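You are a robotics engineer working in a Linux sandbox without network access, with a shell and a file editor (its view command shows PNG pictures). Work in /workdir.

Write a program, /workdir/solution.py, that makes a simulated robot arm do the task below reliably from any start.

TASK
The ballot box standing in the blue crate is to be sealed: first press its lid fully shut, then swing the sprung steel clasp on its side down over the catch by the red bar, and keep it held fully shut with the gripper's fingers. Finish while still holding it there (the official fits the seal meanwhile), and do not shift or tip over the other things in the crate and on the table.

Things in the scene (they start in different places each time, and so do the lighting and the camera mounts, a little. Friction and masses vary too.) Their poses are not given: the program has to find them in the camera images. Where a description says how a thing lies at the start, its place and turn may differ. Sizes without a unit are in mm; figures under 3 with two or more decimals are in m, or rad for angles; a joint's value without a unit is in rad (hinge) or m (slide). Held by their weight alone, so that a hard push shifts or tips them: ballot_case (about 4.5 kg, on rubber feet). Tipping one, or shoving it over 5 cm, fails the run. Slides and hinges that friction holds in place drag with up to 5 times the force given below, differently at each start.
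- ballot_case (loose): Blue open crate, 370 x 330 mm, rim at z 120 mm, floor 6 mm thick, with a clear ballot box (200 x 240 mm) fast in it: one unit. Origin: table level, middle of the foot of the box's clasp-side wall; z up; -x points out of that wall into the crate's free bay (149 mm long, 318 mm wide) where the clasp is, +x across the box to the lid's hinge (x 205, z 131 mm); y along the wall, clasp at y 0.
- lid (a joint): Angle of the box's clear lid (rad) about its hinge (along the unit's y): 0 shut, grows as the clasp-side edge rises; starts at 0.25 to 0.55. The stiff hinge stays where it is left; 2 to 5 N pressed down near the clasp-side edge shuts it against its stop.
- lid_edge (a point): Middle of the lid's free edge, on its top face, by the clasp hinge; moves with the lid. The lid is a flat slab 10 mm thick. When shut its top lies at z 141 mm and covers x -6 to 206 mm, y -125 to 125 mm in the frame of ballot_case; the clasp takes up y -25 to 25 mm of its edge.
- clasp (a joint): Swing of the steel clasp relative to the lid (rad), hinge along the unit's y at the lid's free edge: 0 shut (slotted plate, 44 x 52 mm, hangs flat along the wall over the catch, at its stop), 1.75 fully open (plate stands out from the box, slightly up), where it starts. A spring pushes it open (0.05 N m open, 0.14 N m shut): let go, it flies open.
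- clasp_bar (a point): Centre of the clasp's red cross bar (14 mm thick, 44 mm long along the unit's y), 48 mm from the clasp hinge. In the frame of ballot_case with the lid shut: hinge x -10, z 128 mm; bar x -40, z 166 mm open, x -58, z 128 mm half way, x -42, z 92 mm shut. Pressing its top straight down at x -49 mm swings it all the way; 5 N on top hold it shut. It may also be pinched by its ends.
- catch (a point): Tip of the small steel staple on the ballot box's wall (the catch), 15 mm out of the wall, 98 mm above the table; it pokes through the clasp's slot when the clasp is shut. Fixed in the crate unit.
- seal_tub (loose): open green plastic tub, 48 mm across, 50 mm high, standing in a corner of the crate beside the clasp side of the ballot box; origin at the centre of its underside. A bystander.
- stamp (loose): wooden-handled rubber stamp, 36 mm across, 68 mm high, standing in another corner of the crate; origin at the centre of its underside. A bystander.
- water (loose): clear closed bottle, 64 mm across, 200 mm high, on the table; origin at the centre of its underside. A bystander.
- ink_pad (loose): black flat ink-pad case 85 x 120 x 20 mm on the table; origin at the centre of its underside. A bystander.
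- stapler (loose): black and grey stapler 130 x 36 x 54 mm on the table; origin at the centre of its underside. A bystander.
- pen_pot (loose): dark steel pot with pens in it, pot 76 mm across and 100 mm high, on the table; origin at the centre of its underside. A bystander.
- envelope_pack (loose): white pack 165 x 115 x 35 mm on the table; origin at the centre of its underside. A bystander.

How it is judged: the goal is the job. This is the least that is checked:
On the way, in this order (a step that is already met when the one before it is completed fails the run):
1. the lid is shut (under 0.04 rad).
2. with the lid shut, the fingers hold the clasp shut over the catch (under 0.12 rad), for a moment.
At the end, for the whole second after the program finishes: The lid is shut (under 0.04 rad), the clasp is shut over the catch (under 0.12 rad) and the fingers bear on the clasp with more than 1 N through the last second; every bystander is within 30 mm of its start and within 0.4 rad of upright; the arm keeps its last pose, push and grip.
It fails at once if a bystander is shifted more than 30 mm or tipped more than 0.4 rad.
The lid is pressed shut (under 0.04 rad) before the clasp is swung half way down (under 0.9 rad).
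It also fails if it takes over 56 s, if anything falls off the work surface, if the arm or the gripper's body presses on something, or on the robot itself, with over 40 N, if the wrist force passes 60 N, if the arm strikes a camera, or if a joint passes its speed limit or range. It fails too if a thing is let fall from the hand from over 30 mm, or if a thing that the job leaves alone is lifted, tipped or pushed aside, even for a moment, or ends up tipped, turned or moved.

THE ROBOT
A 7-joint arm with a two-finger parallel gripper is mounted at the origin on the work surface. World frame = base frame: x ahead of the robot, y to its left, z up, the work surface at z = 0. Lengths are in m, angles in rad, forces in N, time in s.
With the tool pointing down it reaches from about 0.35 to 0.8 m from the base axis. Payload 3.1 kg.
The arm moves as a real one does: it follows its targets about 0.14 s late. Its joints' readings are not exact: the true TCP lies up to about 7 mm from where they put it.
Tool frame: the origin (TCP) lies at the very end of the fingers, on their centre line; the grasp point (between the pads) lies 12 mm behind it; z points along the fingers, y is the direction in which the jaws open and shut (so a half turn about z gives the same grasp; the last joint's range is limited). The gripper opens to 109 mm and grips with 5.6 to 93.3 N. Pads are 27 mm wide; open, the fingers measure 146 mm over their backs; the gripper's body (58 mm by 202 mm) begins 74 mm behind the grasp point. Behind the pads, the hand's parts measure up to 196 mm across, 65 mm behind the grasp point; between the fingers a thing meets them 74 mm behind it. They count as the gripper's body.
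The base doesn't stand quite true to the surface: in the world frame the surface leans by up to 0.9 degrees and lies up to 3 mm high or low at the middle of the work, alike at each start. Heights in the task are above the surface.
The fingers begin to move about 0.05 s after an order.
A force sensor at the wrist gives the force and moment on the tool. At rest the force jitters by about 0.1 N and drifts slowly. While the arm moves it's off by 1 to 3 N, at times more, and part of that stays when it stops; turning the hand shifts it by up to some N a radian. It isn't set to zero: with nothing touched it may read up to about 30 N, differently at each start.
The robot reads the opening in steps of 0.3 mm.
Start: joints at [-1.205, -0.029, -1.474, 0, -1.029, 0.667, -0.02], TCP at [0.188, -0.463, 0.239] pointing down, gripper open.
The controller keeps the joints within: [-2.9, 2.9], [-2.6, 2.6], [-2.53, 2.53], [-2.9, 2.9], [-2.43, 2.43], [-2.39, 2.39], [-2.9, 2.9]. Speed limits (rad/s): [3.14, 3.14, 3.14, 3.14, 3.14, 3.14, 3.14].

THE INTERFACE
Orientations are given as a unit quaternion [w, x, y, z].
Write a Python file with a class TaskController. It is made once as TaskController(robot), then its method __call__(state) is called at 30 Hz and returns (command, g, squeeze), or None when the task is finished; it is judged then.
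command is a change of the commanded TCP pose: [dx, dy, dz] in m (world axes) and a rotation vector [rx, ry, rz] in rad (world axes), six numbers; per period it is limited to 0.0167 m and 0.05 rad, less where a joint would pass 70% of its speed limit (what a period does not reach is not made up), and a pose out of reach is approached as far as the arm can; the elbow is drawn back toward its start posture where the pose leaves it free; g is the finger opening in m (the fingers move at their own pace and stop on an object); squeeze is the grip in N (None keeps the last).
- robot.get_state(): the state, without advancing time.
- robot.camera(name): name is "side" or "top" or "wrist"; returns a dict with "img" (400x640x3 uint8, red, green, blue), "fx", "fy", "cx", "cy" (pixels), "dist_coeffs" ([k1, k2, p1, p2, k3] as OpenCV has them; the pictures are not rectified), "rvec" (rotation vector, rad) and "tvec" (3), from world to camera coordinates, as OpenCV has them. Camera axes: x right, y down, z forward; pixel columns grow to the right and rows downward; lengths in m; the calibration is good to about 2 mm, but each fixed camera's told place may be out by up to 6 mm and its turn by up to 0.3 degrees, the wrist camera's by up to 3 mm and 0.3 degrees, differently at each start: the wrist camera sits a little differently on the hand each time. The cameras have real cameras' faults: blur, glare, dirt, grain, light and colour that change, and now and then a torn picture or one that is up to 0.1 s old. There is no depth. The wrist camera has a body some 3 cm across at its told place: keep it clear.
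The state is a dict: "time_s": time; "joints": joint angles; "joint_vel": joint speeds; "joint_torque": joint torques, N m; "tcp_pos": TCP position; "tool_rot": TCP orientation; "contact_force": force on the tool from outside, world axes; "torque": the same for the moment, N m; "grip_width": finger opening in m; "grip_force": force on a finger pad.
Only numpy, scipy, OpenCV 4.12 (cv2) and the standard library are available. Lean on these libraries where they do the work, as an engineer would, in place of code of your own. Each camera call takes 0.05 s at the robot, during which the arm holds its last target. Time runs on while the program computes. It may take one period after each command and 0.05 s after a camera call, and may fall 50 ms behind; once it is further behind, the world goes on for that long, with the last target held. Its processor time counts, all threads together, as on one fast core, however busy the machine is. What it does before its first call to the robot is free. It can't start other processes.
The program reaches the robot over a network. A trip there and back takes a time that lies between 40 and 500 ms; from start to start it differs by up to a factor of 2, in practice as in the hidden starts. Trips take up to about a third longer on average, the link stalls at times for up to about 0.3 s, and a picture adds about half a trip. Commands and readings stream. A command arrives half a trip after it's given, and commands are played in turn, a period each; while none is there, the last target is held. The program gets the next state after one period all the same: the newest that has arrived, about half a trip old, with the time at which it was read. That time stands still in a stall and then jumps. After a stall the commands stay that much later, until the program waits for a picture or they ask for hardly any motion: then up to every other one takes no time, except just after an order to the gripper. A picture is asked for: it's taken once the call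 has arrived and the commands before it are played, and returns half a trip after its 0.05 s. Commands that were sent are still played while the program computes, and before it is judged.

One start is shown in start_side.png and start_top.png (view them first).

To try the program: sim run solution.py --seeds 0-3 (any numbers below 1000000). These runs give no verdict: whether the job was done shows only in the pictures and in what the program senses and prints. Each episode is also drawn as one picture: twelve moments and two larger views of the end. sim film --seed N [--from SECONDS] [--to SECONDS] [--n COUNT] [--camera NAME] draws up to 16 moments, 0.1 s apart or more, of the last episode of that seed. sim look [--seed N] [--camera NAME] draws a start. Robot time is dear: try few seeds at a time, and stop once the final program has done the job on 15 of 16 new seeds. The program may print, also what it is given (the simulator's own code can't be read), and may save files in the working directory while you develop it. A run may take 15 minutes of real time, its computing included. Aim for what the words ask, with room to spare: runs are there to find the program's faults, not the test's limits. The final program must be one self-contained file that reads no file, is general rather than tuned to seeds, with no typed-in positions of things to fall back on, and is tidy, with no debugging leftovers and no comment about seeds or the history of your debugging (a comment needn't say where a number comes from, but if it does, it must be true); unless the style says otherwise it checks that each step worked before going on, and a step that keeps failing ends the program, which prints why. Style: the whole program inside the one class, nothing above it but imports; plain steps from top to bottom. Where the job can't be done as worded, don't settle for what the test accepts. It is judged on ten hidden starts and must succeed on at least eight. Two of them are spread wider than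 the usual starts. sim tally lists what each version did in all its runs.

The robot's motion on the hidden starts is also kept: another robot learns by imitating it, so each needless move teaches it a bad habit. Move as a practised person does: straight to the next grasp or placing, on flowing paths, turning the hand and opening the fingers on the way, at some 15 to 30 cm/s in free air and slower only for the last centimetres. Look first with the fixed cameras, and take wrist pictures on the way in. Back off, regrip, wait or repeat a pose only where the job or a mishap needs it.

```bash
cd /workdir; ls -la; sim --help; nproc; python3 -c "import cv2,scipy,numpy;print(cv2.__version__,scipy.__version__,numpy.__version__)"
```

View /workdir/start_side.png

View /workdir/start_top.png

```text
total 952
drwxr-xr-x  3 agent agent   4096 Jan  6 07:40 .
drwxr-xr-x 23 root  root    4096 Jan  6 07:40 ..
drwxr-xr-x  2 agent agent   4096 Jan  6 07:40 pics
-rw-r--r--  1 agent agent 523768 Jan  1  1970 start_side.png
-rw-r--r--  1 agent agent 437436 Jan  1  1970 start_top.png
usage: sim [-h] {run,look,film,tally} ...

positional arguments:
  {run,look,film,tally}

options:
  -h, --help            show this help message and exit
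4
4.12.0 1.16.1 2.3.5
```

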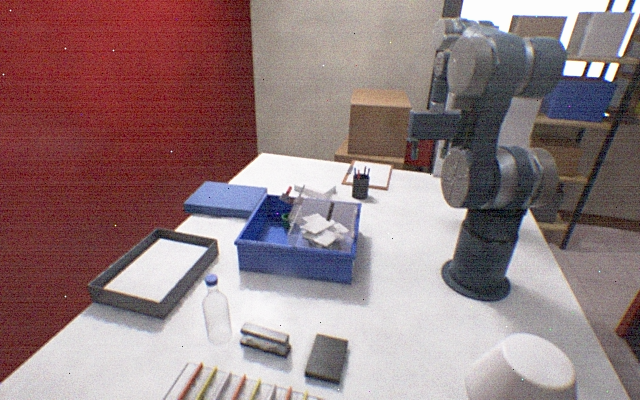

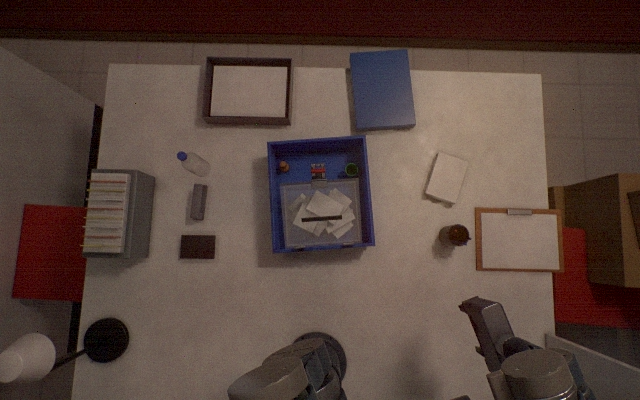

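```bash
cd /workdir; for c in run look film tally; do sim $c --help; done; for s in 0 1 2 3 4 5; do sim look --seed $s --camera top; done; ls pics
```

```text
usage: sim run [-h] [--seeds SEEDS] [--film] program

positional arguments:
  program

options:
  -h, --help     show this help message and exit
  --seeds SEEDS
  --film
usage: sim look [-h] [--seed SEED] [--camera CAMERA]

options:
  -h, --help       show this help message and exit
  --seed SEED
  --camera CAMERA
usage: sim film [-h] [--seed SEED] [--from START] [--to STOP] [--n N]
                [--camera CAMERA]

options:
  -h, --help       show this help message and exit
  --seed SEED
  --from START
  --to STOP
  --n N
  --camera CAMERA
usage: sim tally [-h] [program]

positional arguments:
  program

options:
  -h, --help  show this help message and exit
picture: /workdir/pics/look_1.png
picture: /workdir/pics/look_2.png
picture: /workdir/pics/look_3.png
picture: /workdir/pics/look_4.png
picture: /workdir/pics/look_5.png
picture: /workdir/pics/look_6.png
look_1.png
look_2.png
look_3.png
look_4.png
look_5.png
look_6.png
```

```bash
cd /workdir; for s in 6 7 8 9 10 11; do sim look --seed $s --camera top; done; python3 -c "
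import cv2,numpy as np
I=[cv2.imread(f'pics/look_{i}.png') for i in range(1,13)]
print(I[0].shape)
cv2.imwrite('m.png',np.vstack([np.hstack(I[i:i+3]) for i in range(0,12,3)]))"
```

View /workdir/m.png

```text
picture: /workdir/pics/look_7.png
picture: /workdir/pics/look_8.png
picture: /workdir/pics/look_9.png
picture: /workdir/pics/look_10.png
picture: /workdir/pics/look_11.png
picture: /workdir/pics/look_12.png
(400, 640, 3)
```

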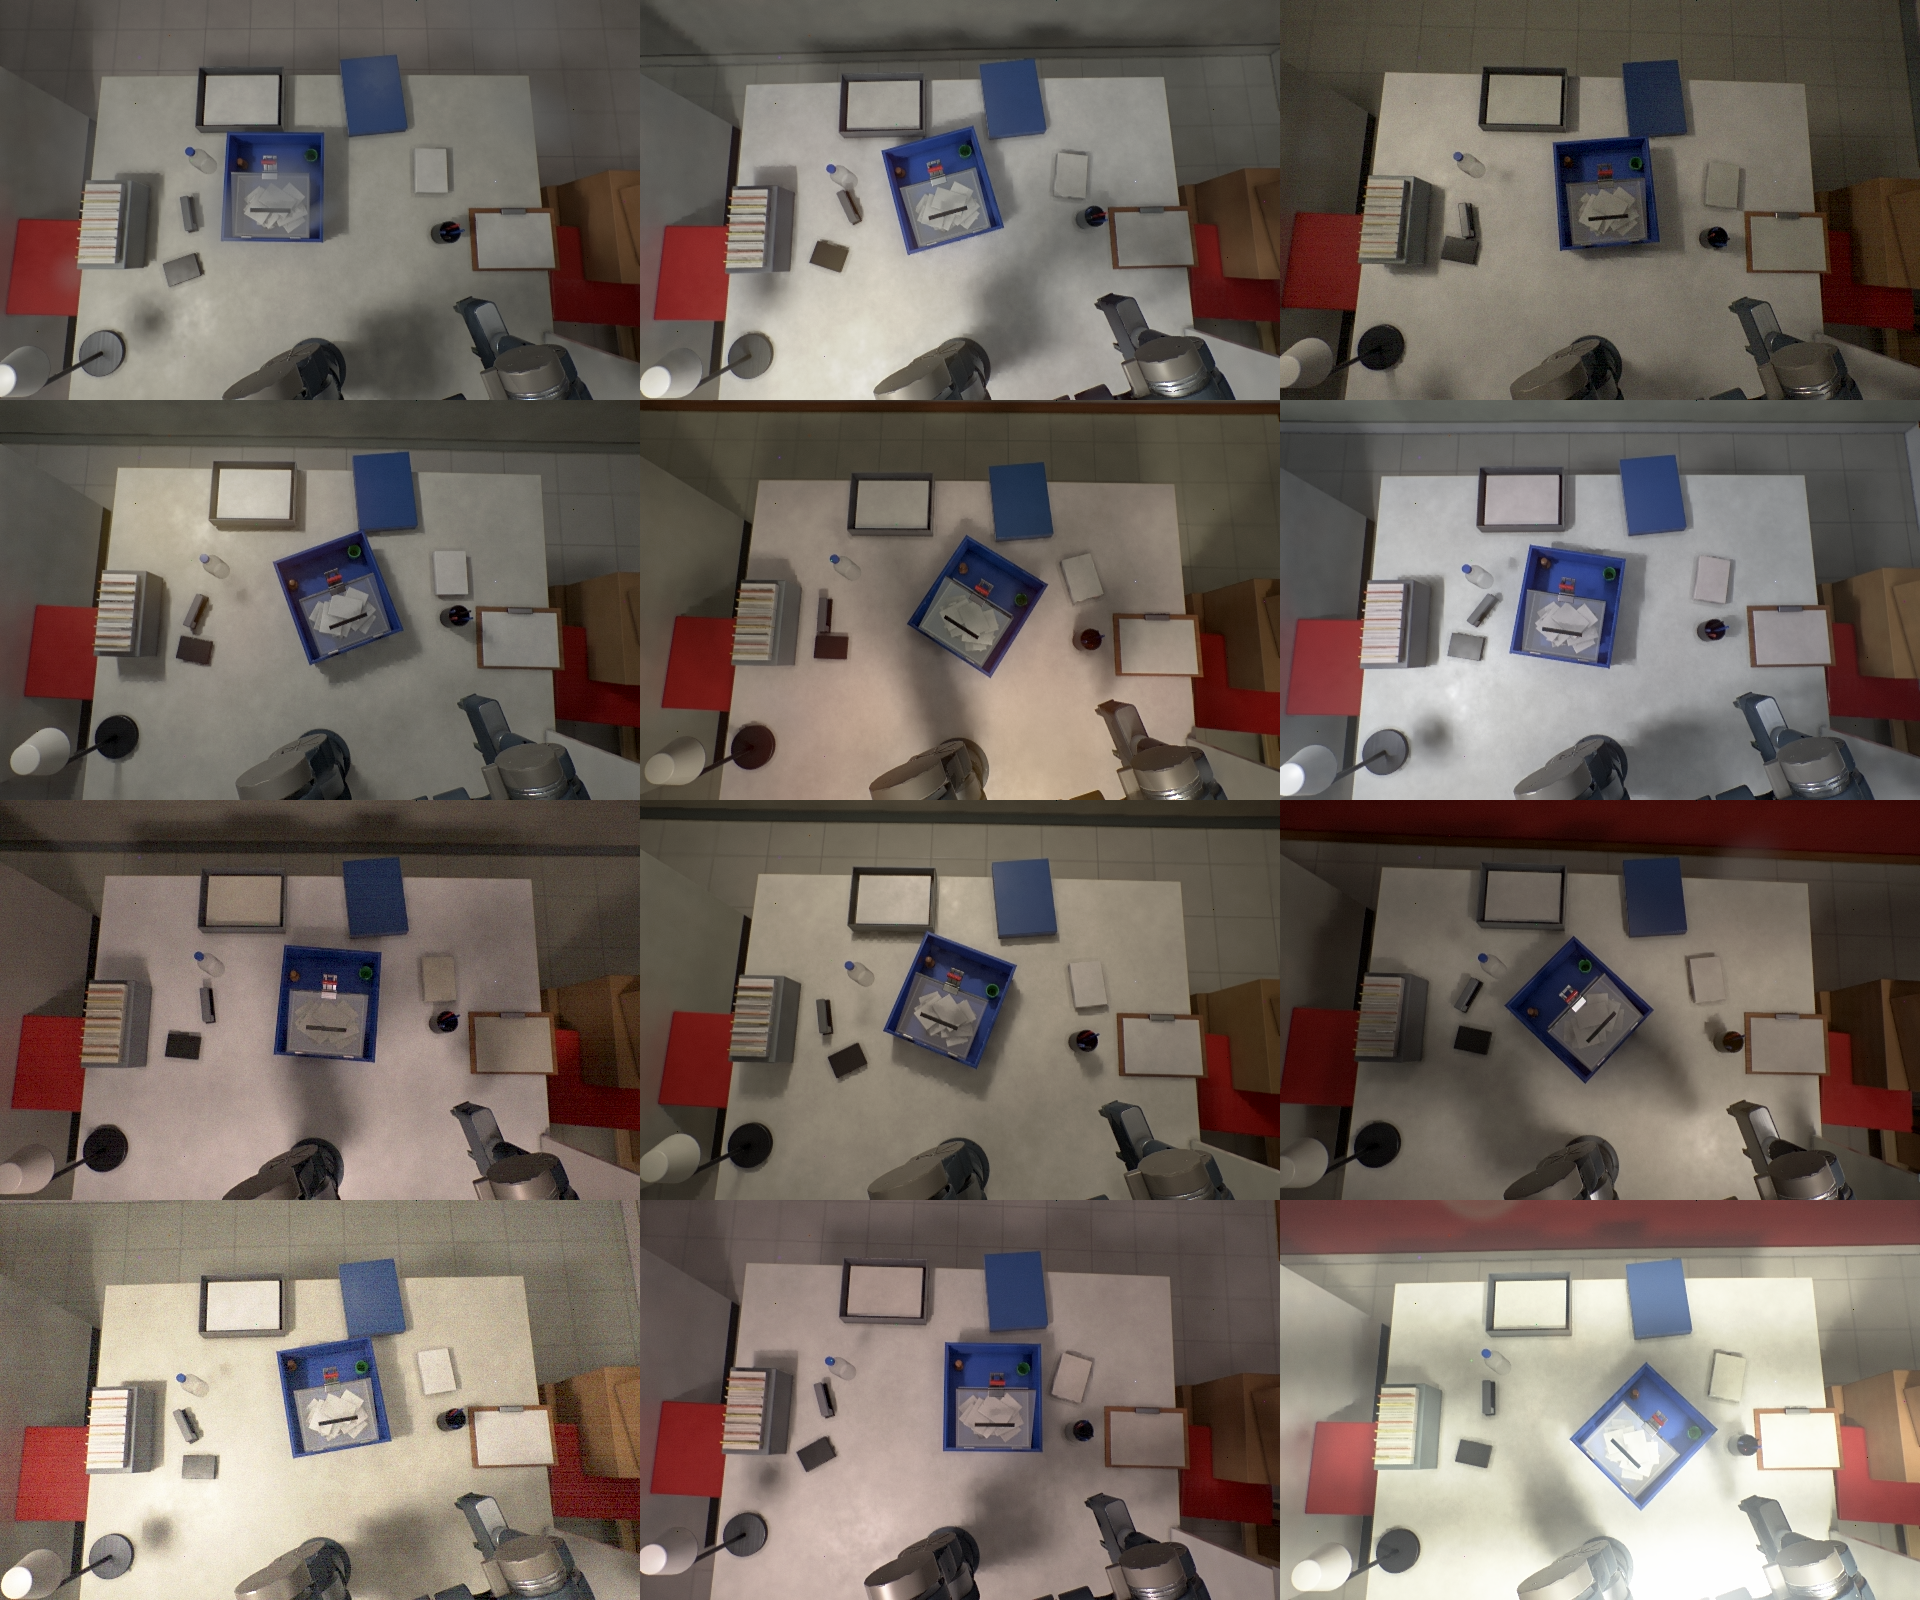

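```bash
cd /workdir; mkdir -p data; cat > probe.py <<'E'
import numpy as np, pickle, time
class TaskController:
    def __init__(s, robot):
        s.r=robot
    def __call__(s, st):
        d={'state':st}
        for n in ('top','side','wrist'):
            d[n]=s.r.camera(n)
            print(n,s.r.get_state()['time_s'],{k:v for k,v in d[n].items() if k!='img'})
        print(st)
        pickle.dump(d,open('data/p_%d.pkl'%(time.time()*1000),'wb'))
        return None
E
sim run probe.py --seeds 8; ls data pics
```

```text
seed 8: ran (1.92 s)
  peaks (forces smoothed over 0.04 s; joint_speed as a share of its limit): {'wrist_N': 0.66, 'joint_speed': 0.0}
  printed:
    top 0.1583 {'fx': 359.50000000000006, 'fy': 359.11111111111114, 'cx': 327.5388888888889, 'cy': 200.0, 'dist_coeffs': array([-5.457e-02,  6.415e-02,  2.800e-04, -1.000e-05, -2.073e-02]), 'rvec': array([ 2.196087  , -2.14164887,  0.17027933]), 'tvec': array([-0.06956284,  0.58914145,  1.27011487])}
    side 0.375 {'fx': 361.7583333333334, 'fy': 361.30833333333334, 'cx': 316.23333333333335, 'cy': 201.14999999999998, 'dist_coeffs': array([-0.05518,  0.06231, -0.00017,  0.00153, -0.02112]), 'rvec': array([ 0.33952046, -2.57630056,  1.54395545]), 'tvec': array([0.54220034, 0.26751895, 1.16421391])}
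    wrist 0.5583 {'fx': 268.5133333333333, 'fy': 268.5133333333333, 'cx': 319.5, 'cy': 199.5, 'dist_coeffs': array([0., 0., 0., 0., 0.]), 'rvec': array([-0.58902004,  3.00772135,  0.41056415]), 'tvec': array([-0.01720096,  0.4408035 ,  0.54126375])}
    {'time_s': 0.0, 'joints': array([-1.20509174e+00, -2.20318760e-02, -1.48629273e+00,  1.27416741e-03,
           -1.03159123e+00,  6.67079146e-01, -1.99989451e-02]), 'joint_vel': array([ 5.08980308e-04, -4.93979046e-03,  5.88556253e-03, -5.65177828e-06,
            2.88495896e-03, -2.44458274e-03, -7.65782466e-04]), 'joint_torque': array([ 5.44625878e-01, -4.85909664e+01,  4.93122981e+01, -2.49761575e+00,
            3.56249387e+00,  1.68570382e-03,  1.24159464e-03]), 'tcp_pos': array([ 0.18614391, -0.45641684,  0.22877178]), 'tool_rot': array([-0.00836553,  0.55838142,  0.8295155 ,  0.00665189]), 'contact_force': array([-0.10525894,  0.26497375,  4.47664681]), 'torque': array([-0.07645529,  0.02261108, -0.00701456]), 'grip_force': 0.0, 'grip_width': 0.109252}
1 run
data:
p_1799221364802.pkl

pics:
look_1.png
look_10.png
look_11.png
look_12.png
look_2.png
look_3.png
look_4.png
look_5.png
look_6.png
look_7.png
look_8.png
look_9.png
```

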